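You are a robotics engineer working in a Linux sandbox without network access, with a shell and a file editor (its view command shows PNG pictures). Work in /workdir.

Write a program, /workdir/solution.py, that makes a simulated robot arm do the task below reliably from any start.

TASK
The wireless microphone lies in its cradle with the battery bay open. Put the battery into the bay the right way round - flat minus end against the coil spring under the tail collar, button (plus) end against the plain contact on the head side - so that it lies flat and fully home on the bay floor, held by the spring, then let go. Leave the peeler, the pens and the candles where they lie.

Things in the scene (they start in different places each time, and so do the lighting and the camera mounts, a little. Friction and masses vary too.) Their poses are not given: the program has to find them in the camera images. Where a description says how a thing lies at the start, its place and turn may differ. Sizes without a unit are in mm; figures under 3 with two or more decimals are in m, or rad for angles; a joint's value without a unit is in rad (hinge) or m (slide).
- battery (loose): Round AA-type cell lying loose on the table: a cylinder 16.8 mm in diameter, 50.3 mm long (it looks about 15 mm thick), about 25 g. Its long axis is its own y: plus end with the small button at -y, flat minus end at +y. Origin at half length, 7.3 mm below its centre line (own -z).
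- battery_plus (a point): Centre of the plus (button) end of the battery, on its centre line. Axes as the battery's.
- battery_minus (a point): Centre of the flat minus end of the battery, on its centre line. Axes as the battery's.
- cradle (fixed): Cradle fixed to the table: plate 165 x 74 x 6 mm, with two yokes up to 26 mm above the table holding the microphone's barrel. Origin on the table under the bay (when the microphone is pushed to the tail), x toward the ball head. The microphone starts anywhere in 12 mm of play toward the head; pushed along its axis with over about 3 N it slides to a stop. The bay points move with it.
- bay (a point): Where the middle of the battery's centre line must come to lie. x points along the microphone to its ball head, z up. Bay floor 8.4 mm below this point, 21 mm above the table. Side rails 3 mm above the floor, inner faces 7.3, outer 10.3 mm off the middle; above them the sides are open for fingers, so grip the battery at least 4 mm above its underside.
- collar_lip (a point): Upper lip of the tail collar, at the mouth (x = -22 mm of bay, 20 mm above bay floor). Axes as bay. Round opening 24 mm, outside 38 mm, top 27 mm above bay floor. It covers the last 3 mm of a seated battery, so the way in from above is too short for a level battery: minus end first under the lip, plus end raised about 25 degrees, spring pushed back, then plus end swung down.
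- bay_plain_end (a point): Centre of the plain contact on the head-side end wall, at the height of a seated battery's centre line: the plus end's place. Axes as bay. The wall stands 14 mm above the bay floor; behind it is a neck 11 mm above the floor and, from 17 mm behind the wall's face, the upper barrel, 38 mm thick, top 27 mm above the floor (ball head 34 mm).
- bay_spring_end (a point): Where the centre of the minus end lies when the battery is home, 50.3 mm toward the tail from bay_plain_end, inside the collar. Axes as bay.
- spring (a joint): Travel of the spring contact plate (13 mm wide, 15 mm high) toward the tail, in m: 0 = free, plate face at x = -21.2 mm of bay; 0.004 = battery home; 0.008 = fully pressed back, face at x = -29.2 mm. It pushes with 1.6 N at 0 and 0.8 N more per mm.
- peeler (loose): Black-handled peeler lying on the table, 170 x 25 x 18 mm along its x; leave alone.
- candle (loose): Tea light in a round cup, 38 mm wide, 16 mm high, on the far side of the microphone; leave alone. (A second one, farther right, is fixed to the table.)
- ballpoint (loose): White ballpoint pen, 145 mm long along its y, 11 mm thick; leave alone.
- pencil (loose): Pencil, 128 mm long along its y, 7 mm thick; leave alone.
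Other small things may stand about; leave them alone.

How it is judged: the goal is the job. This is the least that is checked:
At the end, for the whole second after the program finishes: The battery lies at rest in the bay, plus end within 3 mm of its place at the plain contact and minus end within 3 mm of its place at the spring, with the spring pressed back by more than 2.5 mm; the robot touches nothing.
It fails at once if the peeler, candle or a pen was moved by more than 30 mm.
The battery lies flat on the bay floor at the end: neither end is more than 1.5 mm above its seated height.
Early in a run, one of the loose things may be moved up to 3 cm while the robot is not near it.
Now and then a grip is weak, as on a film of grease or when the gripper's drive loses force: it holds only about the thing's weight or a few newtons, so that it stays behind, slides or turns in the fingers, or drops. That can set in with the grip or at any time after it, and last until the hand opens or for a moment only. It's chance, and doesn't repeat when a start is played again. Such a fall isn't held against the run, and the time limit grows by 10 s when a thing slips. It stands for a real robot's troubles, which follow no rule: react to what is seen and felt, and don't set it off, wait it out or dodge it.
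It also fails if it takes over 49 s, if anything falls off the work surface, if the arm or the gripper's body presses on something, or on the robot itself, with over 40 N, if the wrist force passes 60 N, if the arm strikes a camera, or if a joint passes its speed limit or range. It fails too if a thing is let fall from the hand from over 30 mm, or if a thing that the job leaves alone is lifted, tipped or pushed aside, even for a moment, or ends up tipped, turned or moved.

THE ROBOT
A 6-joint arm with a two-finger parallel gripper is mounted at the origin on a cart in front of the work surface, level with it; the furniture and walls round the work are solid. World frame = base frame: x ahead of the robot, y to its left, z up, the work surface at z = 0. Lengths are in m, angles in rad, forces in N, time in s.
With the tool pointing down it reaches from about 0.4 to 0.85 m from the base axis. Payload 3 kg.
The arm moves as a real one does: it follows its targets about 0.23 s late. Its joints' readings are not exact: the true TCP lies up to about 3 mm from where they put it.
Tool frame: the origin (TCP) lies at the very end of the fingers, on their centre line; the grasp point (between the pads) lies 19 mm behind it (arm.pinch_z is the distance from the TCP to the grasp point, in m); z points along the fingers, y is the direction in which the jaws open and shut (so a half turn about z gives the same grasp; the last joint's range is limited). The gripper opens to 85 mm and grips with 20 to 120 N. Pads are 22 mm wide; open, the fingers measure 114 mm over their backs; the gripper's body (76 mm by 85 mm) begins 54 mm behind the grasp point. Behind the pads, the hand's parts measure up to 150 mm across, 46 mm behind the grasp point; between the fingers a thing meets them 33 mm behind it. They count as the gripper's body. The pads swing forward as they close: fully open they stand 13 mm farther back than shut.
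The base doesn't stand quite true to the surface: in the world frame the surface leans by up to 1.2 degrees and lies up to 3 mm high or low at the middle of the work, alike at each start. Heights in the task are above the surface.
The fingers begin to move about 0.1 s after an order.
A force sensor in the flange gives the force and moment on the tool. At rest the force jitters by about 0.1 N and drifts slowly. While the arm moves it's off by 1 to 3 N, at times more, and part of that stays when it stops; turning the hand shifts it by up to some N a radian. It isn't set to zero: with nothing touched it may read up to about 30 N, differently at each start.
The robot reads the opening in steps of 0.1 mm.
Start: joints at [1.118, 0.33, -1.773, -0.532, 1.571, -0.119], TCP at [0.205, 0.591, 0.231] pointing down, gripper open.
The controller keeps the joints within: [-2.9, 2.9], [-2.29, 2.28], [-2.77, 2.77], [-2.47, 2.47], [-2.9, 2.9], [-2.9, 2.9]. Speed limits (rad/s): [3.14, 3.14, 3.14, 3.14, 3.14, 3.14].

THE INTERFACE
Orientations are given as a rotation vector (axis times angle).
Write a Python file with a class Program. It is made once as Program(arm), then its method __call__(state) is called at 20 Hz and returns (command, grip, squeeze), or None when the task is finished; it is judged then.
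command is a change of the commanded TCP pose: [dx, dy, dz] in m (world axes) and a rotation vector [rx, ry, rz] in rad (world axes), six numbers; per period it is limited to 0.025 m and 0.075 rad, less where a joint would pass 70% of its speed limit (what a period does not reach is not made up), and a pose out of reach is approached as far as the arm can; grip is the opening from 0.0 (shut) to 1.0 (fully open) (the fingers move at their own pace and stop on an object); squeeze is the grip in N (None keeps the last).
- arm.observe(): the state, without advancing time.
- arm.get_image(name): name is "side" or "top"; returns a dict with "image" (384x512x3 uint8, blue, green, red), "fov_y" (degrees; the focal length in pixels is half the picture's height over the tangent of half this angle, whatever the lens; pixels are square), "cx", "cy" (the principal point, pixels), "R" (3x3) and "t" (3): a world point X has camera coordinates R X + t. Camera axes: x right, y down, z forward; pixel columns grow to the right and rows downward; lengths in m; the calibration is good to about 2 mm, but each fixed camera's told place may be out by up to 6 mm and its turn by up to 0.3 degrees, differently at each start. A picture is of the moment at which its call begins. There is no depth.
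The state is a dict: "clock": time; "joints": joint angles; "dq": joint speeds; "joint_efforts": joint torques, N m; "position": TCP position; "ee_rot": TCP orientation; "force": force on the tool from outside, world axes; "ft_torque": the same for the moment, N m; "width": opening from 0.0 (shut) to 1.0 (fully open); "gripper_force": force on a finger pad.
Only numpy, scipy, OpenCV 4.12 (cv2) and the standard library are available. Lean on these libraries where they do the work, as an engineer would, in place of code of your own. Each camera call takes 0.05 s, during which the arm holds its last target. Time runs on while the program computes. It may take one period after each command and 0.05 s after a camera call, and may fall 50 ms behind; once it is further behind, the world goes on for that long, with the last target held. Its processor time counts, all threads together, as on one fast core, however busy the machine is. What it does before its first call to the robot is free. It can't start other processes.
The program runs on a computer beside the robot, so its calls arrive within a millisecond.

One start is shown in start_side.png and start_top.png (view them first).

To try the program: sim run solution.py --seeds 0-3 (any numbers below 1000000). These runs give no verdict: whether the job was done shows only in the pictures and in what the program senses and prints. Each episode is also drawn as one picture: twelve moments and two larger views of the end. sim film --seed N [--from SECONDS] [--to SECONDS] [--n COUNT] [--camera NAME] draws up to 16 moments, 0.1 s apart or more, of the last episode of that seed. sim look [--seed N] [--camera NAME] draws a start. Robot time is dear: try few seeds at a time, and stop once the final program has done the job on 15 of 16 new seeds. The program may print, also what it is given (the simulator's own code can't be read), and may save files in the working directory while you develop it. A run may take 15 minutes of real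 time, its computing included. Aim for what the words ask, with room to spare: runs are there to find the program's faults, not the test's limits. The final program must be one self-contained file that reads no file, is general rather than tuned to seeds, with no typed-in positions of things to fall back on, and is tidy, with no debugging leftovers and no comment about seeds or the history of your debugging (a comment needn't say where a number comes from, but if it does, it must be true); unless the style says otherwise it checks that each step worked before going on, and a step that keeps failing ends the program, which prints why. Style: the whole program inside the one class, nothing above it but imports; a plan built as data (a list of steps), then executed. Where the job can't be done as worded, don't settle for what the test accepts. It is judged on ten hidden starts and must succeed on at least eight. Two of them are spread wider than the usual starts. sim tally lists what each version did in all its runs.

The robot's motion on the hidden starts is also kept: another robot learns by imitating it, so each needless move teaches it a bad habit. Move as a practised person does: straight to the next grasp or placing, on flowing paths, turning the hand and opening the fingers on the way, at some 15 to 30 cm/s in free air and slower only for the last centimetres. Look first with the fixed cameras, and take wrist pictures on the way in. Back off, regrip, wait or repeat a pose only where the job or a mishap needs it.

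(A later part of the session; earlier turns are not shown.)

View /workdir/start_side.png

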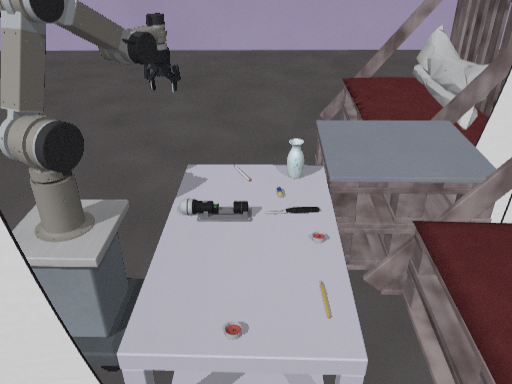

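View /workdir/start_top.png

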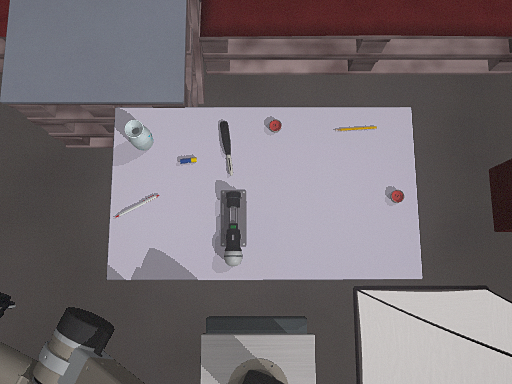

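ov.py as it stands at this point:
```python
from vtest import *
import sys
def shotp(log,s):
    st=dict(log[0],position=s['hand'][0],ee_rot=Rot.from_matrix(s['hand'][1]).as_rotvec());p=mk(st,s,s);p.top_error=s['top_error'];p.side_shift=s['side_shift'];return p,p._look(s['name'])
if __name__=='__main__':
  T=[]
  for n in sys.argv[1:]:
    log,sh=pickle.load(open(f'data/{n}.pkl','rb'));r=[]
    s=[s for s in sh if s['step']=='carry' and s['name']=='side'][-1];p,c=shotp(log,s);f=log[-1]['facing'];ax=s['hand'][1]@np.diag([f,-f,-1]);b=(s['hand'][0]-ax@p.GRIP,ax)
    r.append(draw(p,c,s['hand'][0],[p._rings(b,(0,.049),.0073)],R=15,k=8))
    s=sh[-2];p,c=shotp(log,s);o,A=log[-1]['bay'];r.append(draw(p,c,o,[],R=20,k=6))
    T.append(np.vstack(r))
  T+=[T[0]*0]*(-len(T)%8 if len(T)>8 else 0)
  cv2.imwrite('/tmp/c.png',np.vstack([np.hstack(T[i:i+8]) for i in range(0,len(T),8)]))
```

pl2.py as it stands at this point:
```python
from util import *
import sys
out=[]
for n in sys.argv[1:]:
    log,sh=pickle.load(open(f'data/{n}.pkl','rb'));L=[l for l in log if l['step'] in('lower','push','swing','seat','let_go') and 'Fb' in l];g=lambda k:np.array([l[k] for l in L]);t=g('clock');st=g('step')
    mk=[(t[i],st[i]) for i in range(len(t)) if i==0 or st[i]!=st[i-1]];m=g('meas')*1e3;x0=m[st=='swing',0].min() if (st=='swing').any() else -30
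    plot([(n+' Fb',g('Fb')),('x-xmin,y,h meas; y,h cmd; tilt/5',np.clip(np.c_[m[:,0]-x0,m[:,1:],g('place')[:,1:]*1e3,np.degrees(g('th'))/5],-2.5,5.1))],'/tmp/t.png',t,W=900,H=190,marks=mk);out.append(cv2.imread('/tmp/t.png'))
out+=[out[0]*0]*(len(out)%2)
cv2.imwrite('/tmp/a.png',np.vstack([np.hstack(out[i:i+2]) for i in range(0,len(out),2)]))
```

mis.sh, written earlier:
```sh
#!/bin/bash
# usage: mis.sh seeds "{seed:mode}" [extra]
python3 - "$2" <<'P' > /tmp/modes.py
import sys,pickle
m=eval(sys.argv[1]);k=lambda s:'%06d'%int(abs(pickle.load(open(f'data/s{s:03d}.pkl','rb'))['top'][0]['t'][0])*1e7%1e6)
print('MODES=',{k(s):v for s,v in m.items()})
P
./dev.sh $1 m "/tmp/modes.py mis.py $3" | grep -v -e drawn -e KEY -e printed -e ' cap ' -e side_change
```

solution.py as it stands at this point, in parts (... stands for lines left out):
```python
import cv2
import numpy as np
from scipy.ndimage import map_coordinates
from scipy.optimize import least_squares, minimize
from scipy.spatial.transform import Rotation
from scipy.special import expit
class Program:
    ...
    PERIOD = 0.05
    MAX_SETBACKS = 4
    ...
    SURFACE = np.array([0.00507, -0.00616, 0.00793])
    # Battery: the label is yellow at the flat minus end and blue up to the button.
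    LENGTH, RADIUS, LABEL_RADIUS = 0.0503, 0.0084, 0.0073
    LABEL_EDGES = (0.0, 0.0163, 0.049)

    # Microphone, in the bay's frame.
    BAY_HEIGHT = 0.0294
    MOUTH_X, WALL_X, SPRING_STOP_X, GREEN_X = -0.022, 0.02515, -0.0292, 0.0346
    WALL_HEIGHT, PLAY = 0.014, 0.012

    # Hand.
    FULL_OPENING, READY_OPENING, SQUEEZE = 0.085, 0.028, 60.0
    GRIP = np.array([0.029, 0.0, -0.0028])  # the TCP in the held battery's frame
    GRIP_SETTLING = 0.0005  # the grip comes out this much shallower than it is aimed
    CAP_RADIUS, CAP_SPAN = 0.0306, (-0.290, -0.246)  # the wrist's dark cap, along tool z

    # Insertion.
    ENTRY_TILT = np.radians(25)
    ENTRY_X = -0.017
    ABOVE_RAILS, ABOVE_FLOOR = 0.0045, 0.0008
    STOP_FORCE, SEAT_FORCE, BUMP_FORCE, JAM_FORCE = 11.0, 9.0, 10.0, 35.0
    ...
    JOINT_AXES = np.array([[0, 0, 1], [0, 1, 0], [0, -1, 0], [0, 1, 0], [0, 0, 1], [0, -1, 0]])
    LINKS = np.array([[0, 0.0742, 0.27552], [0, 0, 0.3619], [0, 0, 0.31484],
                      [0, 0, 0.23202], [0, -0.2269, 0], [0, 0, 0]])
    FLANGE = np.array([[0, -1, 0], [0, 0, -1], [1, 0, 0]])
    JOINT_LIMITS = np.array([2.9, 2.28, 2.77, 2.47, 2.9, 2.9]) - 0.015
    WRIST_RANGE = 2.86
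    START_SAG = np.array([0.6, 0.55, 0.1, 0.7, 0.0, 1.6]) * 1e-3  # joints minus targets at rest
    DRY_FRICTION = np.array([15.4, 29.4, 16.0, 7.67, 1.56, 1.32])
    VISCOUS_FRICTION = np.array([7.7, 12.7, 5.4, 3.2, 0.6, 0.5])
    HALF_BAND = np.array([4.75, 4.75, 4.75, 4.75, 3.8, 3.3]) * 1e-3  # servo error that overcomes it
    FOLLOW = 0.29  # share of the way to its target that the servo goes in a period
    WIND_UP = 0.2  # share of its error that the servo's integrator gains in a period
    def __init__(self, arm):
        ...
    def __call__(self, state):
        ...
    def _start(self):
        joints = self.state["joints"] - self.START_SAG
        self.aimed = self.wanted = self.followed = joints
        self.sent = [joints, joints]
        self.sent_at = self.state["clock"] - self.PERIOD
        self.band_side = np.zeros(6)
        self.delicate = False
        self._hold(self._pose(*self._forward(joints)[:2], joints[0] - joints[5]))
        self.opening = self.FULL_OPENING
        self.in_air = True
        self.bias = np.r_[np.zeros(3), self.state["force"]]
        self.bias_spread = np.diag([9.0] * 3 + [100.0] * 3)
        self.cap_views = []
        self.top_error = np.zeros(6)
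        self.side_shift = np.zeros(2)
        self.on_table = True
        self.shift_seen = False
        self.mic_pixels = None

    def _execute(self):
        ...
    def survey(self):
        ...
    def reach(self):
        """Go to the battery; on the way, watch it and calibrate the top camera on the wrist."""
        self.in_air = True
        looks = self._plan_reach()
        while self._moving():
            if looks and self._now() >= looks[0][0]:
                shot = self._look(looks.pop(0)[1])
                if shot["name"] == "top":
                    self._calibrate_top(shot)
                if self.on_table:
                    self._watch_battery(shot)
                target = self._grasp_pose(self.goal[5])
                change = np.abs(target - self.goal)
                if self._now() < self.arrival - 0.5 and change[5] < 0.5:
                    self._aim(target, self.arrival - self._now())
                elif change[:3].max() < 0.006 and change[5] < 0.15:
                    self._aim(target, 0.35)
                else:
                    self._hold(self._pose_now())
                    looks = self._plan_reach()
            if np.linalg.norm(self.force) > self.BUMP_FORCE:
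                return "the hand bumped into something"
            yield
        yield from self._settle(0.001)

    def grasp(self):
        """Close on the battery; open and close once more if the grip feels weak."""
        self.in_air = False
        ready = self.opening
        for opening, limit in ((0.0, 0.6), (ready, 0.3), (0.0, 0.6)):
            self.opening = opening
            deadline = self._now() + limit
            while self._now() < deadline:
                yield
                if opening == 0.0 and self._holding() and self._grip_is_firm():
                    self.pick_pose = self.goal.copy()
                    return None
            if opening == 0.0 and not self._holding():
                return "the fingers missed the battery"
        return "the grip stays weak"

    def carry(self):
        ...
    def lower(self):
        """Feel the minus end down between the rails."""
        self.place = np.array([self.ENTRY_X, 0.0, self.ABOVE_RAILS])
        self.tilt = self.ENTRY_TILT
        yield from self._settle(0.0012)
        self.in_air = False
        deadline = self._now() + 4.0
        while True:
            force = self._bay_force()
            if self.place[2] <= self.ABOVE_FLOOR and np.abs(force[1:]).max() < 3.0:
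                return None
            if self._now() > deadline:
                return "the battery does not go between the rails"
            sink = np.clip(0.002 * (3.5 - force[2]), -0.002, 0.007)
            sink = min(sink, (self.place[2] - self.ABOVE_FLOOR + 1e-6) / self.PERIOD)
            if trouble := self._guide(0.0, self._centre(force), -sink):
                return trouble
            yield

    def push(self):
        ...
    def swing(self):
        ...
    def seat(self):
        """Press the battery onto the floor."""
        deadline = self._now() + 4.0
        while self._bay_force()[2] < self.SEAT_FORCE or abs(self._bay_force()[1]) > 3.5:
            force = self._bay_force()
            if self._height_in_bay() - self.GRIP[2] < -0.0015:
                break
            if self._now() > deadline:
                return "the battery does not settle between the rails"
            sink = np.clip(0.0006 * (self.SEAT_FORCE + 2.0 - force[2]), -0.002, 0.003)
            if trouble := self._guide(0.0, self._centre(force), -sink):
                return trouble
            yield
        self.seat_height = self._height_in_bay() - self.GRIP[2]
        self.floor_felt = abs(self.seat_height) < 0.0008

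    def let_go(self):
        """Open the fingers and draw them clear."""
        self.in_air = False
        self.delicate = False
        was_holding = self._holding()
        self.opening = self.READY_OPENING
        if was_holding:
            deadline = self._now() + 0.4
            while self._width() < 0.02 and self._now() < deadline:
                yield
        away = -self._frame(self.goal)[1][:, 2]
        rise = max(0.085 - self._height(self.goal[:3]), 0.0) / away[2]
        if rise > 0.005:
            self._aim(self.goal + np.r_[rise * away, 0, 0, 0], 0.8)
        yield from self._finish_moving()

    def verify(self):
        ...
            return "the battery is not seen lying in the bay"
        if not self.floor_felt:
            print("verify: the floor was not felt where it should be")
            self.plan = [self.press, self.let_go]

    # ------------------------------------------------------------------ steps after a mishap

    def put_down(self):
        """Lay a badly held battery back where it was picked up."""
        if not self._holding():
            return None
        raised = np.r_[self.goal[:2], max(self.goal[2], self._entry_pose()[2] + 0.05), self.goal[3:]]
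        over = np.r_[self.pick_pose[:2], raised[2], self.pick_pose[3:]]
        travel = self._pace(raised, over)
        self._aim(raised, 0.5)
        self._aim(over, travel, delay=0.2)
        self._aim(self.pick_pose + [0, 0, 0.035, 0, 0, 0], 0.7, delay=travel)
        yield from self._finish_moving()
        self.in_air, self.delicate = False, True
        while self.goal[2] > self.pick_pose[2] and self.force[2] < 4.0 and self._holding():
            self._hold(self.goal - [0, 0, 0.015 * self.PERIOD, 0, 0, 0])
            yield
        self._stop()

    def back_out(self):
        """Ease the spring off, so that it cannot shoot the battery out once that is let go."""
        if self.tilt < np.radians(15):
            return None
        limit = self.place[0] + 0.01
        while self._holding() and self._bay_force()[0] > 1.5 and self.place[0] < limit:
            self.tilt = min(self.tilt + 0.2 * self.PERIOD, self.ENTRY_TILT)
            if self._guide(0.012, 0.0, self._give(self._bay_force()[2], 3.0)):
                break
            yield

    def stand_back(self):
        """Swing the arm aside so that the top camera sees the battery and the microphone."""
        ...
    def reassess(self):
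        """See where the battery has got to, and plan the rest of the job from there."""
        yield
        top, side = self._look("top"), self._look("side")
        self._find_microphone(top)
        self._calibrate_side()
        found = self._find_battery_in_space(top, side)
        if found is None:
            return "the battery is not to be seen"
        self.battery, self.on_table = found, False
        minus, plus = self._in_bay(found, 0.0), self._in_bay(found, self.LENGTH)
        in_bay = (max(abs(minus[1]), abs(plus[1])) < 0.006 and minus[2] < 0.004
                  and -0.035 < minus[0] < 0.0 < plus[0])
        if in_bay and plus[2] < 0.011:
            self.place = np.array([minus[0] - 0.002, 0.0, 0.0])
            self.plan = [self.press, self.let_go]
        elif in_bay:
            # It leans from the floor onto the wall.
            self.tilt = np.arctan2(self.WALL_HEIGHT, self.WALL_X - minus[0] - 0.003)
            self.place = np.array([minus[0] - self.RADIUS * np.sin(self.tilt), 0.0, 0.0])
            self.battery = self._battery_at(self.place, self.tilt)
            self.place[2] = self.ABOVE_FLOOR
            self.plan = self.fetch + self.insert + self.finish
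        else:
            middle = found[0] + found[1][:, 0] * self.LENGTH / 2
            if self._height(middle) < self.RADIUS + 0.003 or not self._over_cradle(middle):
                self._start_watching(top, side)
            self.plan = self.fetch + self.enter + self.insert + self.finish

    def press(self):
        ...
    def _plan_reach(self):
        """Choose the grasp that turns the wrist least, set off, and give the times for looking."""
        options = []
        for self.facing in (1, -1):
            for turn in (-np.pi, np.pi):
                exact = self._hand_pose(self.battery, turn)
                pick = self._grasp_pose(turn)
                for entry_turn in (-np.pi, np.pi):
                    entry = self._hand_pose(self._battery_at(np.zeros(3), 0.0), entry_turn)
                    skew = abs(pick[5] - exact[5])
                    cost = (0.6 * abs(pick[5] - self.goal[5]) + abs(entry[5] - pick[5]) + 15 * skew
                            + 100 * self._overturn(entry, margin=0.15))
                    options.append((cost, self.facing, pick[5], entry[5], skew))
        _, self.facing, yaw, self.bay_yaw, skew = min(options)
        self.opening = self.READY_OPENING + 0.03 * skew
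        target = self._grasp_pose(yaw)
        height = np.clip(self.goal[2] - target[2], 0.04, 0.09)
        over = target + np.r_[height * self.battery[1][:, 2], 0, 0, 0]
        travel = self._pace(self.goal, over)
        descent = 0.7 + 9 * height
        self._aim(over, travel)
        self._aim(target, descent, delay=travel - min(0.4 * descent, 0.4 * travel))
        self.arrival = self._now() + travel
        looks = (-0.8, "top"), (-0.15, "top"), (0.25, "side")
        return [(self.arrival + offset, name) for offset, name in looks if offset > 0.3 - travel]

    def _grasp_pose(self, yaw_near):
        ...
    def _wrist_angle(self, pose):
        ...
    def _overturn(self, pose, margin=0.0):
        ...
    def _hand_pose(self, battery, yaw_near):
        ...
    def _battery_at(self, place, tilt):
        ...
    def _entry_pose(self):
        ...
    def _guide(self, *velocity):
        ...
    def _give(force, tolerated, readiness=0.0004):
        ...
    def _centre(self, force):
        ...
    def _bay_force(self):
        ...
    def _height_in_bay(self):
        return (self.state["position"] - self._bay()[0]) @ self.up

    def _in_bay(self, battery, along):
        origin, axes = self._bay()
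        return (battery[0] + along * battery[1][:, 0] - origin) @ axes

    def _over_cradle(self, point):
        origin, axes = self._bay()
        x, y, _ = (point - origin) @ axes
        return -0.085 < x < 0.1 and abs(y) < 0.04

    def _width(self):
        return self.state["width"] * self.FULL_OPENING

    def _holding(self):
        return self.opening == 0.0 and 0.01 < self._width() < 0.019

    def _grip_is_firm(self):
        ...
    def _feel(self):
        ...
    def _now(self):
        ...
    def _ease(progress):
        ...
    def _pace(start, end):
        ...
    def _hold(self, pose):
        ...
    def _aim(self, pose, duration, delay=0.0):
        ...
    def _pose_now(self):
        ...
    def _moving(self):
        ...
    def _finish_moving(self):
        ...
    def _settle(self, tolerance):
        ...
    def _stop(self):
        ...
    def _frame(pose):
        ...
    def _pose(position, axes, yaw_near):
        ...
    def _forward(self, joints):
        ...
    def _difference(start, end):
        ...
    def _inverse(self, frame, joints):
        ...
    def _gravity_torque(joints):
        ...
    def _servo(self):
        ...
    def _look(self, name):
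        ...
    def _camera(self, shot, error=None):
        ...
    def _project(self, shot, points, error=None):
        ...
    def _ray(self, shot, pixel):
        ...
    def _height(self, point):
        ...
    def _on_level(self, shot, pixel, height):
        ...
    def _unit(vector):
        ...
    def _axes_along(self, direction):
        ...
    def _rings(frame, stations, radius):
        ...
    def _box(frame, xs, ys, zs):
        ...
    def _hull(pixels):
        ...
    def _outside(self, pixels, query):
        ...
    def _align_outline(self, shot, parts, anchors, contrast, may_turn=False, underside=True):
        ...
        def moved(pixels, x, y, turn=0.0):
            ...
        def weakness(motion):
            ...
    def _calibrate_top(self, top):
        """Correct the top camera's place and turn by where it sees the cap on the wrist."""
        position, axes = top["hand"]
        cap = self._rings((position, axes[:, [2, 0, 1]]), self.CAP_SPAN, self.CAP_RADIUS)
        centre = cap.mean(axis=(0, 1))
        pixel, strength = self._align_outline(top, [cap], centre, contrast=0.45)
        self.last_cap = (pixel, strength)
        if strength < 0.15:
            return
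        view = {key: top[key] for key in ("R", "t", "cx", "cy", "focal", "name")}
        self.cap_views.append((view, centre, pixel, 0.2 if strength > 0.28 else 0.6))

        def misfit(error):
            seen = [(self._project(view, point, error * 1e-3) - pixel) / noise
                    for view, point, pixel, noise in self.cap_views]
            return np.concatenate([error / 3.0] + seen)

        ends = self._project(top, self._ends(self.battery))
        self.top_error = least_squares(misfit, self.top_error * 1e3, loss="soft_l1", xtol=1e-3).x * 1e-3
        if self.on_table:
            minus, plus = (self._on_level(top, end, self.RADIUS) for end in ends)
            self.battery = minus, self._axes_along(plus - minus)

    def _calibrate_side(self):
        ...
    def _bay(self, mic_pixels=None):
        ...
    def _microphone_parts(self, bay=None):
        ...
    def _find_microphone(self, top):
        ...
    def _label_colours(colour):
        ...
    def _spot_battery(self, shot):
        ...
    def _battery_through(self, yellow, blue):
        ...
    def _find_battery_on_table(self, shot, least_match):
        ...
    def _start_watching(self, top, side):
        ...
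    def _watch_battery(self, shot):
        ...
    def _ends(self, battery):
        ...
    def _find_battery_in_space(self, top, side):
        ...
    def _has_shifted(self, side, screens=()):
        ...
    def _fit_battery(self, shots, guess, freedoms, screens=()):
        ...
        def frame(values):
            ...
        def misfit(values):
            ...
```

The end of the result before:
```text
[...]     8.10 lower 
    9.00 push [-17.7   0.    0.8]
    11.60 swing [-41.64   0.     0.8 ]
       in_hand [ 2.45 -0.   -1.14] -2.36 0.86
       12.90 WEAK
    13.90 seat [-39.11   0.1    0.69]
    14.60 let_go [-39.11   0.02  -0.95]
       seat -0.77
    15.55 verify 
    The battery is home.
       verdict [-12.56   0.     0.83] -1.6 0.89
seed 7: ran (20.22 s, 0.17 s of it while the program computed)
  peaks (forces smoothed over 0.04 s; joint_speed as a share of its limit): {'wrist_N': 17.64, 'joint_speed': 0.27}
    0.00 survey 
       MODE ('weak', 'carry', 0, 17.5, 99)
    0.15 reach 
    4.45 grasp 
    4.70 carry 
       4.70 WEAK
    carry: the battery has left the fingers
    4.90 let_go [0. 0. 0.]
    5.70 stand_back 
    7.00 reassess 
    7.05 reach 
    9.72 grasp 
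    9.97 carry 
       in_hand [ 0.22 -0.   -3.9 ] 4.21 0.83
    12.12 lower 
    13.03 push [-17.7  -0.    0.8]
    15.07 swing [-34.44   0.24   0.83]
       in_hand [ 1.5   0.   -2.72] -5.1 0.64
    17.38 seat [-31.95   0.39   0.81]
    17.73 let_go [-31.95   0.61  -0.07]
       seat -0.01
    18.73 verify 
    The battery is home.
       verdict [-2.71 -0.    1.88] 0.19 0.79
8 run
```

```bash
cd /workdir; python3 - <<'E'
from ov import *
for n in('m_1','m_4'):
    log,sh=pickle.load(open(f'data/{n}.pkl','rb'));print(n,[(round(l['clock'],2),round(l['gripper_force'])) for l in log if l['step'] in('carry','lower','push','swing') and l['gripper_force']<50][::8])
    for l in log:
        if n=='m_1' and l['step']=='lower' and round(l['clock']*20)%8==0: print(l['clock'],l['Fb'],l['meas']*1e3)
    T=[]
    for s in sh:
        p,c=shotp(log,s)
        if s['step'] in('survey','reach','reassess') :
            px=p._spot_battery(c);f=p._find_battery_on_table(c,0);print('%.2f'%s['t_'],s['step'],s['name'],f and (f[0]*1e3,np.degrees(np.arctan2(f[1][1,0],f[1][0,0])).round(1)),round(getattr(p,'last_match',0),2),s['top_error']*1e3,s['side_shift'])
            if f: T.append(draw(p,c,f[0],[p._rings(f,(0,.049),.0073)],R=30,k=4))
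    for i,l in enumerate(log):
        if l['step']=='grasp' and log[i-1]['step']!='grasp': print('grasp',l['clock'],l['pose']*[1e3,1e3,1e3,57,57,57],l['bay'][0]*1e3,l['bay'][1][:,0])
    T+=[T[0]*0]*(-len(T)%8);cv2.imwrite(f'/tmp/{n}.png',np.vstack([np.hstack(T[i:i+8]) for i in range(0,len(T),8)]))
cv2.imwrite('/tmp/c.png',np.vstack([cv2.imread('/tmp/m_1.png'),cv2.imread('/tmp/m_4.png')]))
E
```

View /tmp/c.png

```text
m_1 [(5.4, 6), (19.29, 6), (19.69, 6), (20.09, 6), (20.54, 6), (20.94, 5), (21.34, 5), (21.74, 6), (22.14, 6)]
8.4 [-0.2   0.31  0.13] [-17.19  -0.2    5.32]
8.8 [ 1.67 -0.62  5.49] [-17.15   0.11   4.11]
9.2 [-0.27  1.43  5.99] [-16.92  -0.12   3.92]
9.6 [-0.2   0.01 -0.74] [-17.14   0.02   5.82]
10.0 [ 1.99 -1.71  7.67] [-18.06   0.97   3.69]
10.4 [-0.35 -0.49  9.07] [-17.7    0.61   3.32]
10.8 [-0.69  0.32  2.82] [-17.21  -0.18   4.37]
11.2 [0.33 0.43 1.54] [-17.67   0.29   4.75]
11.6 [0.27 0.35 7.06] [-17.82   0.46   3.79]
12.0 [-0.69  1.86  7.25] [-17.54   0.19   3.57]
12.4 [-0.2   0.2   3.05] [-17.11  -0.27   4.41]
0.05 survey top (array([484.53, 166.75,  11.81]), np.float64(-44.1)) 0.89 [0. 0. 0. 0. 0. 0.] [0. 0.]
0.10 survey side (array([493.74, 154.12,  11.65]), np.float64(-44.8)) 0.82 [0. 0. 0. 0. 0. 0.] [0. 0.]
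2.20 reach top (array([484.52, 166.74,  11.81]), np.float64(-44.1)) 0.89 [0. 0. 0. 0. 0. 0.] [0. 0.]
2.85 reach top (array([513.28, 148.85,  11.49]), np.float64(-43.8)) 0.89 [ 2.69 -3.22 -0.5  -2.44 -3.32 -0.37] [0. 0.]
3.35 reach top (array([ 652.78, -296.77,    7.1 ]), np.float64(13.5)) 0.0 [ 2.58 -3.39  0.24 -2.43 -3.47 -0.66] [0. 0.]
3.75 reach side (array([517.02, 144.29,  11.43]), np.float64(-44.4)) 0.84 [ 2.4  -3.29  0.71 -2.59 -3.72 -0.69] [0. 0.]
15.05 reassess top (array([613.57,  21.47,   9.86]), np.float64(-133.8)) 0.85 [ 2.29 -3.45  0.84 -2.54 -3.63 -1.3 ] [0.65 1.03]
15.10 reassess side (array([612.39,  58.18,  10.16]), np.float64(-162.7)) 0.68 [ 2.29 -3.45  0.84 -2.54 -3.63 -1.3 ] [0.65 1.03]
15.74 reach top (array([613.57,  21.5 ,   9.86]), np.float64(-133.7)) 0.85 [ 2.29 -3.45  0.84 -2.54 -3.63 -1.3 ] [0.66 1.04]
16.39 reach top (array([613.62,  21.39,   9.86]), np.float64(-133.8)) 0.85 [ 2.22 -3.21  0.94 -2.61 -3.85 -1.18] [0.66 1.04]
16.79 reach side (array([615.35,  53.03,  10.1 ]), np.float64(-178.8)) 0.66 [ 2.23 -3.21  0.94 -2.61 -3.86 -1.13] [0.66 1.04]
grasp 4.8 [534.29 128.3    7.9    0.45   0.35 135.47] [596.27   9.81  30.88] [-0.73 -0.68 -0.  ]
grasp 17.7417 [585.8    0.04  37.71 -13.99  15.84  42.81] [596.24   9.75  30.88] [-0.73 -0.68 -0.  ]
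m_4 [(14.41, 37)]
0.05 survey top (array([505.88, 324.61,  12.93]), np.float64(32.0)) 0.88 [0. 0. 0. 0. 0. 0.] [0. 0.]
0.10 survey side (array([506.07, 325.65,  12.94]), np.float64(33.7)) 0.8 [0. 0. 0. 0. 0. 0.] [0. 0.]
3.55 reach top (array([523.69, 315.9 ,  12.75]), np.float64(31.9)) 0.88 [0. 0. 0. 0. 0. 0.] [0. 0.]
4.20 reach top (array([528.56, 314.46,  12.71]), np.float64(31.6)) 0.85 [ 2.03 -0.59  0.   -1.94 -0.62 -0.59] [0. 0.]
4.60 reach side (array([524.54, 315.26,  12.74]), np.float64(33.8)) 0.82 [ 2.11 -0.66  0.1  -2.11 -0.66 -0.58] [0. 0.]
11.00 reassess top (array([491.42, -46.51,  10.07]), np.float64(74.0)) 0.88 [ 2.37 -1.35  1.63 -3.53 -0.82  2.11] [-1.25  0.23]
11.05 reassess side (array([489.54, -41.96,  10.12]), np.float64(76.3)) 0.76 [ 2.37 -1.35  1.63 -3.53 -0.82  2.11] [-1.25  0.23]
12.26 reach top (array([491.42, -46.51,  10.07]), np.float64(74.0)) 0.87 [ 2.37 -1.35  1.63 -3.53 -0.82  2.11] [-1.26  0.21]
12.91 reach top (array([491.52, -46.67,  10.07]), np.float64(74.8)) 0.77 [ 2.6  -1.23  1.57 -3.4  -0.87  2.08] [-1.26  0.21]
13.31 reach side (array([489.74, -44.91,  10.1 ]), np.float64(76.5)) 0.73 [ 2.44 -1.31  2.9  -3.49 -1.05  2.8 ] [-1.26  0.21]
24.31 reassess top (array([496.08, -47.23,  10.04]), np.float64(72.1)) 0.86 [ 2.37 -1.3   3.16 -3.55 -1.12  3.03] [-1.32  0.15]
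24.36 reassess side (array([494.2 , -42.43,  10.09]), np.float64(74.8)) 0.78 [ 2.37 -1.3   3.16 -3.55 -1.12  3.03] [-1.32  0.15]
24.97 reach top (array([496.67, -47.37,  10.04]), np.float64(72.6)) 0.87 [ 2.37 -1.3   3.16 -3.55 -1.12  3.03] [-1.32  0.15]
25.62 reach top (array([496.87, -47.58,  10.03]), np.float64(72.4)) 0.87 [ 2.25 -1.11  3.89 -3.56 -1.3   3.13] [-1.32  0.15]
26.02 reach side (array([495.39, -45.38,  10.06]), np.float64(75.1)) 0.75 [ 2.18 -1.14  3.96 -3.59 -1.28  3.  ] [-1.32  0.15]
grasp 5.55 [ 553.56  329.57    9.37    0.45    0.35 -138.99] [511.68  32.3   31.58] [-0.99  0.15  0.01]
grasp 14.2083 [ 499.55  -19.01    6.94    0.45    0.35 -105.38] [514.06  30.94  31.55] [-0.99  0.14  0.01]
grasp 27.0167 [ 505.6   -19.92    6.9     0.45    0.35 -107.07] [514.27  30.78  31.55] [-0.99  0.14  0.01]
```

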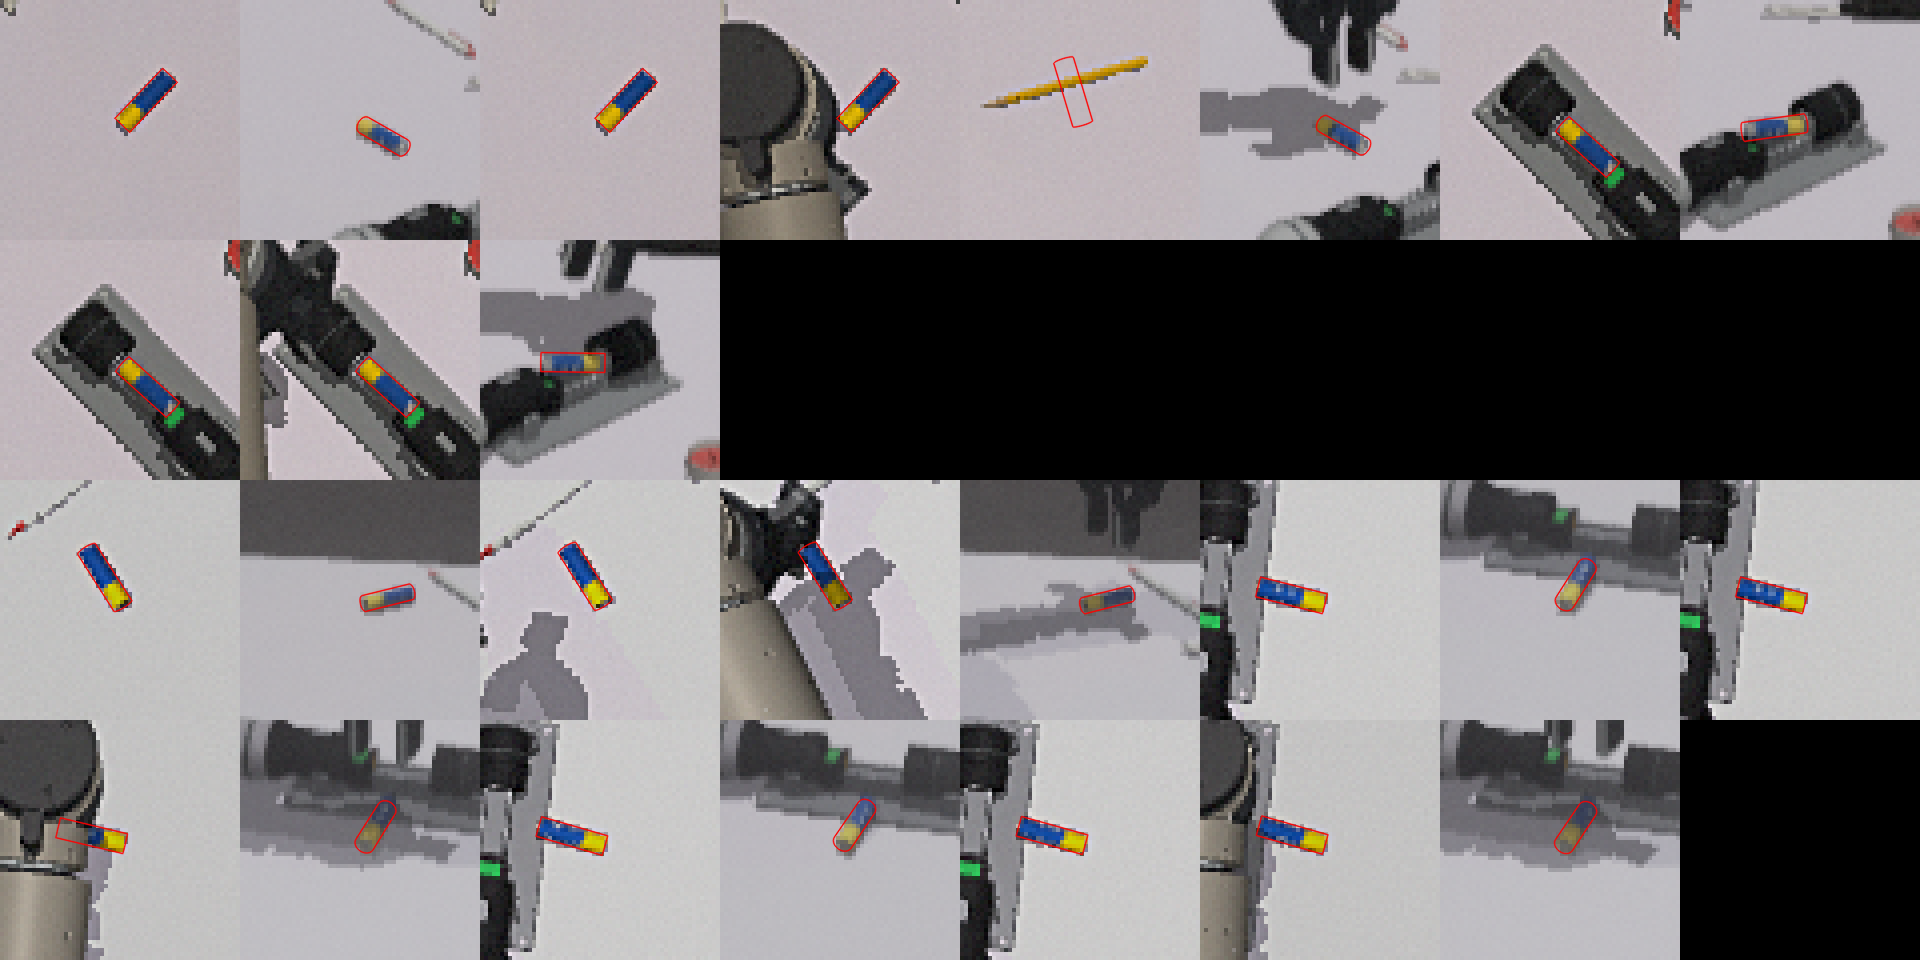

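```bash
cd /workdir; python3 - <<'E'
s=open('solution.py').read()
def rep(a,b,n=1):
    global s
    assert s.count(a)==n,(s.count(a),a); s=s.replace(a,b)
rep("self.floor_felt = abs(self.seat_height) < 0.0008","self.floor_felt = -0.0014 < self.seat_height < 0.0008")
rep('''        deadline = self._now() + 4.0
        while True:''','''        deadline = self._now() + 2.8
        while True:''')
rep("    FULL_OPENING, READY_OPENING, SQUEEZE = 0.085, 0.028, 60.0","    FULL_OPENING, SPARE_OPENING, FINGER_THICKNESS, SQUEEZE = 0.085, 0.011, 0.0145, 60.0")
rep("self.opening = self.READY_OPENING + 0.03 * skew","self.opening = self.span + self.SPARE_OPENING + 0.03 * skew")
rep('''        self.opening = self.READY_OPENING
        if was_holding:
            deadline = self._now() + 0.4
            while self._width() < 0.02 and self._now() < deadline:''','''        self.opening = self.span + self.SPARE_OPENING
        if was_holding:
            deadline = self._now() + 0.4
            while self._width() < self.span + 0.003 and self._now() < deadline:''')
rep("return self.opening == 0.0 and 0.01 < self._width() < 0.019","return self.opening == 0.0 and -0.007 < self._width() - self.span < 0.002")
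rep("        self.on_table = True\n","        self.on_table = True\n        self.span = 2 * self.RADIUS  # of what is to go between the pads\n")
rep('''                    self.pick_pose = self.goal.copy()
''','''                    if self.on_table:
                        self.free_spot = self.goal
''')
a=s.index("    def put_down");b=s.index("    def back_out")
s=s[:a]+'''    def put_down(self):
        """Lay a badly held battery on a free spot of the table."""
        if not self._holding():
            return None
        height = max(self.goal[2], self._bay()[0][2] + 0.06)
        raised = np.r_[self.goal[:2], height, self.goal[3:]]
        over = np.r_[self.free_spot[:2], height, self.free_spot[3:]]
        if not self.on_table:
            over[5] = raised[5] + self._wrist_angle(over) + over[5] - self._wrist_angle(raised) - raised[5]
        rise = 0.2 + 8 * (height - self.goal[2])
        travel = self._pace(raised, over)
        self._aim(raised, rise)
        self._aim(over, travel, delay=rise / 2)
        self._aim(np.r_[over[:2], self.free_spot[2] + 0.028, over[3:]], 0.7, delay=rise / 2 + travel - 0.2)
        while self._moving() and self._holding():
            yield
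        self._hold(self._pose_now())
        self.in_air, self.delicate = False, True
        while self._height(self.goal[:3]) > 0.002 and self.force[2] < 3.0 and self._holding():
            speed = 0.02 if self._height(self.goal[:3]) > 0.012 else 0.01
            self._hold(self.goal - [0, 0, speed * self.PERIOD, 0, 0, 0])
            yield
        self._stop()

'''+s[b:]
rep('''        else:
            middle = found[0] + found[1][:, 0] * self.LENGTH / 2
            if self._height(middle) < self.RADIUS + 0.003 or not self._over_cradle(middle):
                self._start_watching(top, side)
            self.plan = self.fetch + self.enter + self.insert + self.finish
''','''        elif self._over_cradle(self._footprint(found, 2 * self.RADIUS)).any():
            self._choose_rescue_grasp(top)
            self.plan = self.fetch + self.remedies[self.carry]
        elif self._start_watching(top, side):
            self.plan = self.fetch + self.enter + self.insert + self.finish
        else:
            return "the battery does not lie flat on the table"
''')
rep("self.battery, self.on_table = found, False","self.battery, self.on_table, self.span = found, False, 2 * self.RADIUS")
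rep('''    def _over_cradle(self, point):
        origin, axes = self._bay()
        x, y, _ = (point - origin) @ axes
        return -0.085 < x < 0.1 and abs(y) < 0.04
''','''    def _over_cradle(self, points):
        """Which points lie over the cradle's plate or the microphone's head."""
        origin, axes = self._bay()
        x, y, _ = ((points - origin) @ axes).T
        return (-0.082 < x) & (x < 0.15) & (np.abs(y) < np.where(x < 0.099, 0.039, 0.029))

    def _footprint(self, frame, span):
        """Points on the open fingers and between them, for a grasp of a battery's frame."""
        reach = (span + self.SPARE_OPENING) / 2 + self.FINGER_THICKNESS
        fingers = self._box(frame, self.GRIP[0] + np.array([-0.011, 0.011]), np.linspace(-reach, reach, 7), (0.0,))
        return np.vstack([fingers, self._ends(frame)]) if span < self.LENGTH else fingers

    def _choose_rescue_grasp(self, top):
        """For a battery on or at the cradle: the grasp, by its sides or by its ends, that keeps
        the fingers clear of the microphone and above the plate, and a free spot to lay it on."""
        origin, axes = self._bay()
        middle = self._ends(self.battery).mean(axis=0)
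        if self._height(middle) < self.PLATE_HEIGHT + self.RADIUS + 0.005:
            along = self.battery[1][:, 0] - self.up * (self.battery[1][:, 0] @ self.up)
            raised = self.up * (self.PLATE_HEIGHT + 0.0012 - self._height(middle))
            options = []
            for span, direction, back in ((2 * self.RADIUS, along, 0.0), (self.LENGTH, np.cross(self.up, along), 0.003)):
                level = self._axes_along(direction)
                for slide in (-0.008, 0.0, 0.008):
                    frame = middle + raised + level @ (np.array([slide, 0.0, -back]) - self.GRIP), level
                    x, y, _ = ((self._footprint(frame, span)[:14] - origin) @ axes).T
                    room = np.hypot(x - np.clip(x, -0.05, 0.12), y).min()
                    options.append((min(room, 0.03) - 0.1 * abs(slide) - back / 3, span, frame))
            _, self.span, self.battery = max(options, key=lambda option: option[0])
        edges = cv2.morphologyEx(top["colour"].min(axis=2), cv2.MORPH_GRADIENT, np.ones((3, 3))) > 0.15
        room = cv2.distanceTransform(top["work"] * ~edges, cv2.DIST_L2, 3)
        spots = [np.array([x, y, 0.0]) for x in np.arange(0.46, 0.7, 0.02) for y in np.arange(-0.3, 0.3, 0.02)]
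        columns, rows = self._project(top, np.array(spots)).astype(int).T
        merit = np.minimum(room[rows, columns], 25) - 10 * np.linalg.norm(spots - middle, axis=1)
        spot = spots[merit.argmax()]
        spot[2] = 0.005 - self._height(spot)
        self.free_spot = np.r_[spot, 0.0, 0.0, 0.0]
''')
rep("WALL_HEIGHT, PLAY = 0.014, 0.012","WALL_HEIGHT, PLATE_HEIGHT, PLAY = 0.014, 0.006, 0.012")
rep("            over[5] = raised[5] + self._wrist_angle(over) + over[5] - self._wrist_angle(raised) - raised[5]","            over[5] += self._wrist_angle(over) - self._wrist_angle(raised)")
open('solution.py','w').write(s)
E
./mis.sh 8-15 "{8:('weak','carry',1.6,20,99),9:('weak','carry',1.9,20,99),10:('weak','carry',1.9,20,99),11:('weak','carry',1.5,20,99),12:('weak','carry',2.0,20,99),13:('weak','carry',2.4,20,99),14:('weak','carry',2.9,20,99),15:('weak','carry',3.9,20,99)}" | grep -v in_hand; cat > ov3.py <<'E'
from ov import *
R=[]
for n in sys.argv[1:]:
    try: log,sh=pickle.load(open(f'data/{n}.pkl','rb'))
    except Exception: continue
    T=[]
    for s in [s for s in sh if s['step']=='reassess' and s['name']=='top'][:3]+[sh[-2]]:
        p,c=shotp(log,s);im=draw(p,c,log[-1]['bay'][0],[],R=55,k=2);cv2.putText(im,n+' %.1f'%s['t_'],(2,12),0,.45,(255,0,0));T.append(im)
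    R.append(np.vstack(T+[T[0]*0]*(4-len(T))))
cv2.imwrite('/tmp/c.png',np.hstack(R))
E
python3 ov3.py m_{8..15}
```

View /tmp/c.png

```text
seed 8: ran (32.03 s, 0.33 s of it while the program computed)
  peaks (forces smoothed over 0.04 s; joint_speed as a share of its limit): {'wrist_N': 18.87, 'joint_speed': 0.45}
    0.00 survey 
       MODE ('weak', 'carry', 1.6, 20, 99)
    0.15 reach 
    4.15 grasp 
    4.35 carry 
       5.95 WEAK
    carry: the battery has left the fingers
    6.10 stand_back 
    8.10 reassess 
    8.15 reach 
    11.34 grasp 
    11.54 carry 
    carry: the battery has shifted in the fingers
    12.94 put_down 
    15.99 let_go [0. 0. 0.]
    16.99 stand_back 
    18.24 reassess 
    18.29 reach 
    20.92 grasp 
    21.12 carry 
    23.32 lower 
    24.27 push [-17.7   0.    0.8]
    26.82 swing [-42.29   0.     0.82]
    29.12 seat [-39.7    0.24   0.73]
    29.52 let_go [-39.7    0.24  -0.25]
       seat 0.09
    30.47 verify 
    The battery is home.
       verdict [-12.63   0.     0.56] -5.41 0.77
seed 9: stopped at 12.07 s: the force at the wrist passed 60 N (12.07 s, 0.12 s of it while the program computed)
  peaks (forces smoothed over 0.04 s; joint_speed as a share of its limit): {'wrist_N': 60.44, 'joint_speed': 0.52}
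    0.00 survey 
       MODE ('weak', 'carry', 1.9, 20, 99)
    0.15 reach 
    3.75 grasp 
    3.95 carry 
       5.85 WEAK
    carry: the battery has left the fingers
    6.00 stand_back 
    8.30 reassess 
    8.35 reach 
seed 10: ran (32.51 s, 0.26 s of it while the program computed)
  peaks (forces smoothed over 0.04 s; joint_speed as a share of its limit): {'wrist_N': 20.63, 'joint_speed': 0.54}
    0.00 survey 
       MODE ('weak', 'carry', 1.9, 20, 99)
    0.15 reach 
    4.30 grasp 
    4.50 carry 
       6.40 WEAK
    carry: the battery has left the fingers
    6.55 stand_back 
    8.70 reassess 
    8.75 reach 
    12.05 grasp 
    12.25 put_down 
    15.95 let_go [0. 0. 0.]
    16.95 stand_back 
    18.30 reassess 
    18.35 reach 
    21.46 grasp 
    21.66 carry 
    23.81 lower 
    24.76 push [-17.7   0.    0.8]
    26.96 swing [-33.67   0.11   1.13]
    29.36 seat [-31.5    0.47   1.36]
    30.01 let_go [-31.5    1.37   0.04]
       seat 0.14
    30.96 verify 
    The battery is home.
       verdict [-0.91  0.    0.89] 0.81 0.82
seed 11: ran (24.79 s, 0.24 s of it while the program computed)
  peaks (forces smoothed over 0.04 s; joint_speed as a share of its limit): {'wrist_N': 21.0, 'joint_speed': 0.43}
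    0.00 survey 
       MODE ('weak', 'carry', 1.5, 20, 99)
    0.15 reach 
    4.40 grasp 
    4.60 carry 
       6.10 WEAK
    carry: the battery has left the fingers
    6.25 stand_back 
    8.40 reassess 
    8.45 reach 
    12.59 grasp 
    12.84 carry 
    16.74 lower 
    17.59 push [-17.7   0.    0.8]
    19.44 swing [-31.83   0.03   0.97]
    21.84 seat [-29.59  -0.09   1.15]
    22.29 let_go [-29.59  -0.06   0.02]
       seat 0.06
    23.24 verify 
    The battery is home.
       verdict [0.07 0.   2.57] -0.8 0.83
seed 12: ran (31.44 s, 0.34 s of it while the program computed)
  peaks (forces smoothed over 0.04 s; joint_speed as a share of its limit): {'wrist_N': 19.62, 'joint_speed': 0.47}
    0.00 survey 
       MODE ('weak', 'carry', 2.0, 20, 99)
    0.15 reach 
    3.70 grasp 
    3.90 carry 
       5.90 WEAK
    carry: the battery has left the fingers
    6.10 stand_back 
    8.00 reassess 
    8.05 reach 
    11.32 grasp 
    11.52 put_down 
    14.97 let_go [0. 0. 0.]
    15.92 stand_back 
    17.22 reassess 
    17.27 reach 
    19.97 grasp 
    20.17 carry 
    23.12 lower 
    24.02 push [-17.7   0.    0.8]
    26.02 swing [-33.04   0.09   1.23]
    28.42 seat [-31.01   0.1    1.44]
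    28.92 let_go [-31.01   0.34   0.13]
       seat 0.09
    29.87 verify 
    The battery is home.
       verdict [-1.59 -0.    2.61] 0.71 0.87
seed 13: ran (33.26 s, 0.26 s of it while the program computed)
  peaks (forces smoothed over 0.04 s; joint_speed as a share of its limit): {'wrist_N': 19.48, 'joint_speed': 0.58}
    0.00 survey 
       MODE ('weak', 'carry', 2.4, 20, 99)
    0.15 reach 
    5.70 grasp 
    5.95 carry 
       8.35 WEAK
    carry: the battery has left the fingers
    8.45 stand_back 
    10.55 reassess 
    10.60 reach 
    13.74 grasp 
    13.94 put_down 
    17.59 let_go [0. 0. 0.]
    18.59 stand_back 
    19.89 reassess 
    19.94 reach 
    23.06 grasp 
    23.26 carry 
    25.41 lower 
    26.36 push [-17.7   0.    0.8]
    28.06 swing [-32.14  -0.07   0.81]
    30.41 seat [-29.76  -0.09   0.91]
    30.76 let_go [-29.76  -0.09   0.07]
       seat 0.11
    31.71 verify 
    The battery is home.
       verdict [0.1  0.   1.07] -0.41 0.89
seed 14: ran (21.0 s, 0.1 s of it while the program computed)
  peaks (forces smoothed over 0.04 s; joint_speed as a share of its limit): {'wrist_N': 16.11, 'joint_speed': 0.5}
    0.00 survey 
       MODE ('weak', 'carry', 2.9, 20, 99)
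    0.15 reach 
    4.90 grasp 
    5.10 carry 
       8.00 WEAK
    carry: the battery has left the fingers
    8.15 let_go [0. 0. 0.]
    9.00 stand_back 
    10.50 reassess 
    10.55 reach 
    13.35 grasp 
    13.55 push [-20.54   0.     0.8 ]
    15.80 swing [-40.04   0.04   0.84]
    18.10 seat [-37.88  -0.1    0.7 ]
    18.55 let_go [-37.88  -0.1   -0.45]
       seat -0.38
    19.50 verify 
    The battery is home.
       verdict [-10.42  -0.     2.23] -4.96 0.9
seed 15: ran (20.86 s, 0.11 s of it while the program computed)
  peaks (forces smoothed over 0.04 s; joint_speed as a share of its limit): {'wrist_N': 17.19, 'joint_speed': 0.41}
    0.00 survey 
       MODE ('weak', 'carry', 3.9, 20, 99)
    0.15 reach 
    3.60 grasp 
    3.80 carry 
       7.70 WEAK
    carry: the battery has left the fingers
    7.85 let_go [0. 0. 0.]
    8.65 stand_back 
    10.30 reassess 
    10.35 reach 
    13.36 grasp 
    13.56 push [-21.55   0.     0.8 ]
    15.76 swing [-40.79   0.15   0.84]
    18.06 seat [-38.6    0.2    0.87]
    18.41 let_go [-38.6    0.2    0.04]
       seat 0.25
    19.36 verify 
    The battery is home.
       verdict [-7.24  0.    1.22] -0.77 0.84
8 run
```

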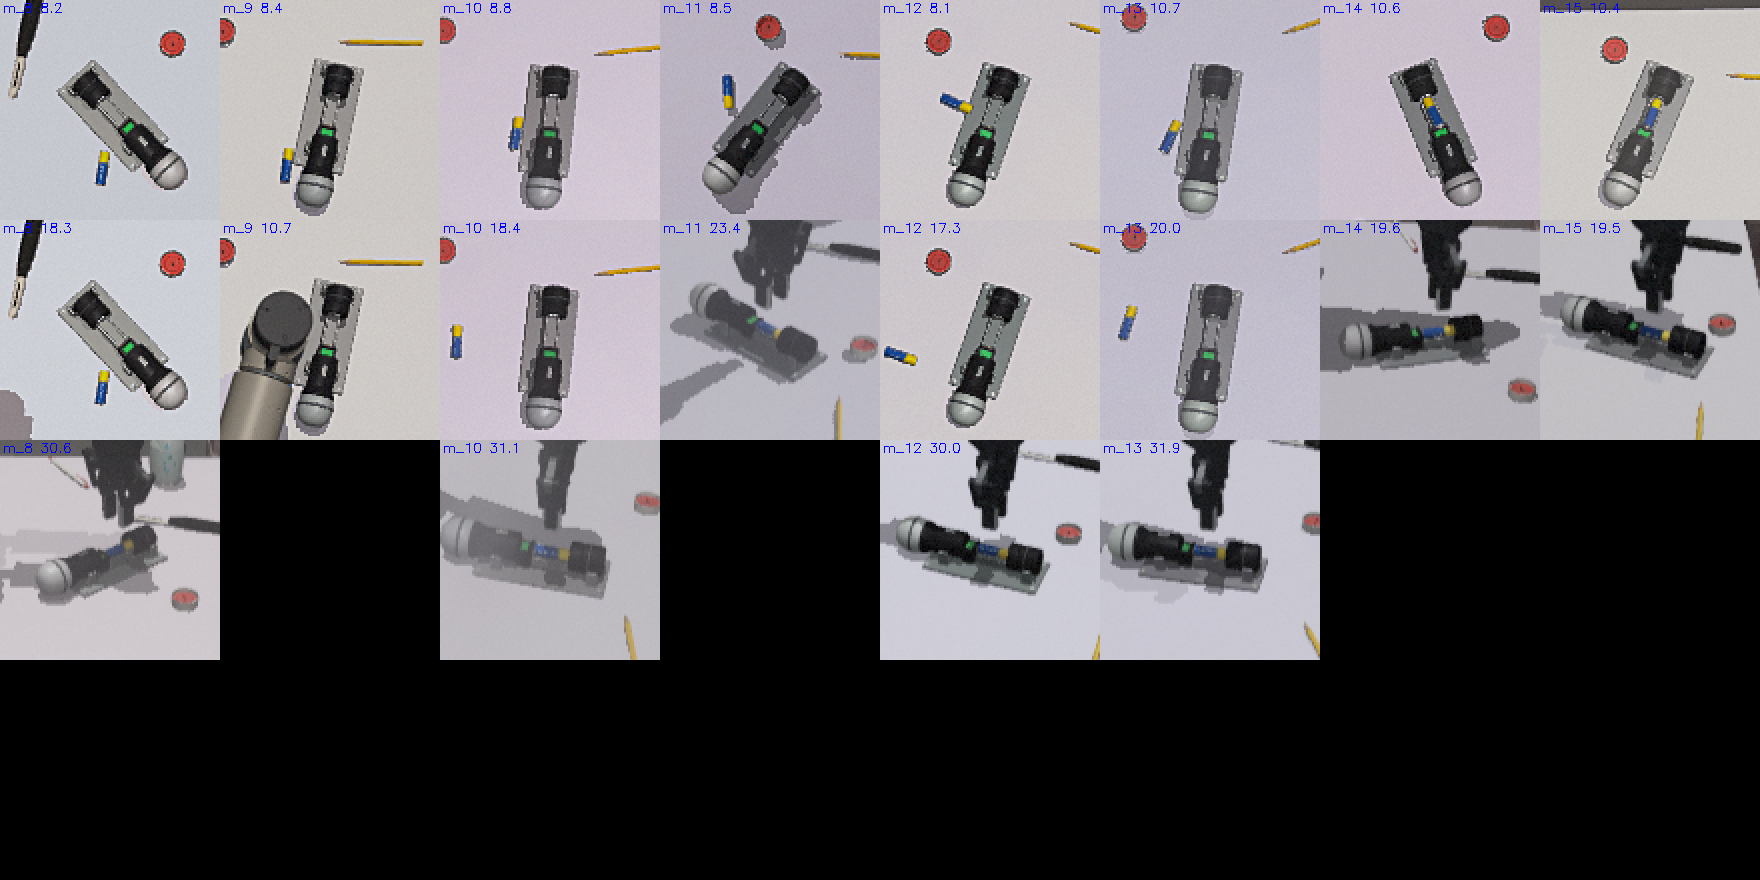

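```bash
cd /workdir; python3 - <<'E'
from ov import *
log,sh=pickle.load(open('data/m_9.pkl','rb'))
for l in log[-14:]:
    o,A=l['bay'];print('%.2f'%l['clock'],(l['position']-o)@A*1e3,l['position'][2]*1e3,l['pose']*[1e3,1e3,1e3,57,57,57],l['F']@A,l['width']*85,l['gripper_force'])
log,sh=pickle.load(open('data/m_8.pkl','rb'));T=[]
for s in sh:
    if s['step']=='carry' and s['name']=='side':
        p,c=shotp(log,s);f=p.facing=[l for l in log if l['clock']>=s['t_']-.06][0]['facing'];p._has_shifted(c);print(s['t_'],p.in_hand,s['side_shift']);ax=s['hand'][1]@np.diag([f,-f,-1])
        T.append(draw(p,c,s['hand'][0],[p._rings((s['hand'][0]-ax@p.GRIP,ax),(0,.049),.0073)],R=25,k=8))
cv2.imwrite('/tmp/c.png',np.hstack(T))
E
sim film --seed 9 --from 11.2 --to 12.07 --n 4; python3 pl2.py m_10 m_12 m_14 m_8
```

View /tmp/c.png

```text
11.38 [ 73.82 -47.58   3.95] 33.87192284240211 [ 564.92 -134.35   13.52    0.45    0.35   81.3 ] [-0.35  1.14  0.58] 61.27962529274004 0.0
11.43 [ 73.8  -47.5   -0.21] 29.71286609641507 [ 564.9  -134.33   10.85    0.45    0.35   81.3 ] [-0.29  0.57 -0.18] 61.27962529274004 0.0
11.47 [ 73.79 -47.48  -4.13] 25.800965622447233 [ 564.89 -134.31    8.58    0.45    0.35   81.3 ] [0.33 0.96 0.41] 61.27962529274004 0.0
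11.53 [ 73.79 -47.47  -7.79] 22.131443758075022 [ 564.88 -134.29    6.74    0.45    0.35   81.3 ] [0.5  0.74 0.38] 61.27962529274004 0.0
11.57 [ 73.8  -47.46 -11.16] 18.769364846186477 [ 564.87 -134.28    5.38    0.45    0.35   81.3 ] [0.1  0.35 0.12] 61.27962529274004 0.0
11.62 [ 73.81 -47.43 -14.21] 15.71251153486111 [ 564.86 -134.28    4.53    0.45    0.35   81.3 ] [ 0.31  0.48 -0.53] 61.27962529274004 0.0
11.68 [ 73.81 -47.42 -16.9 ] 13.02311675703 [ 564.86 -134.27    4.23    0.45    0.35   81.3 ] [ 0.81 -0.31 -0.39] 61.27962529274004 0.0
11.72 [ 73.59 -47.35 -18.92] 11.006862694022836 [ 564.86 -134.27    4.23    0.45    0.35   81.3 ] [ 8.84  0.69 23.19] 61.27962529274004 12.441218197345734
11.78 [ 72.16 -47.14 -19.16] 10.756418881702364 [ 564.86 -134.27    4.23    0.45    0.35   81.3 ] [ 9.39 -0.19 36.65] 61.38313817330211 18.343377113342285
11.82 [ 71.04 -46.98 -19.29] 10.609388665292526 [ 564.86 -134.27    4.23    0.45    0.35   81.3 ] [15.41 -0.19 48.22] 61.38313817330211 24.174377918243408
11.88 [ 70.17 -46.86 -19.29] 10.600988911880313 [ 564.86 -134.27    4.23    0.45    0.35   81.3 ] [14.    0.28 50.61] 61.38313817330211 25.309422612190247
11.93 [ 69.81 -46.78 -19.42] 10.470823584717293 [ 564.86 -134.27    4.23    0.45    0.35   81.3 ] [20.86  0.85 59.62] 61.38313817330211 30.07936120033264
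11.97 [ 69.24 -46.74 -19.31] 10.571820681406242 [ 564.86 -134.27    4.23    0.45    0.35   81.3 ] [10.4  -0.16 52.06] 61.38313817330211 26.128233075141907
12.03 [ 69.   -46.71 -19.37] 10.51020103690355 [ 564.86 -134.27    4.23    0.45    0.35   81.3 ] [12.48 -0.23 57.29] 61.38313817330211 28.892587423324585
12.9917 (array([-0.49,  0.  ,  4.17]), np.float64(4.7715774568445255), np.float64(0.7513011735773035)) [0.26 1.41]
22.5667 (array([-0.55,  0.  , -0.46]), np.float64(-0.706211934139793), np.float64(0.7376474992864255)) [0.27 1.42]
picture: /workdir/pics/part_1_9.png
```

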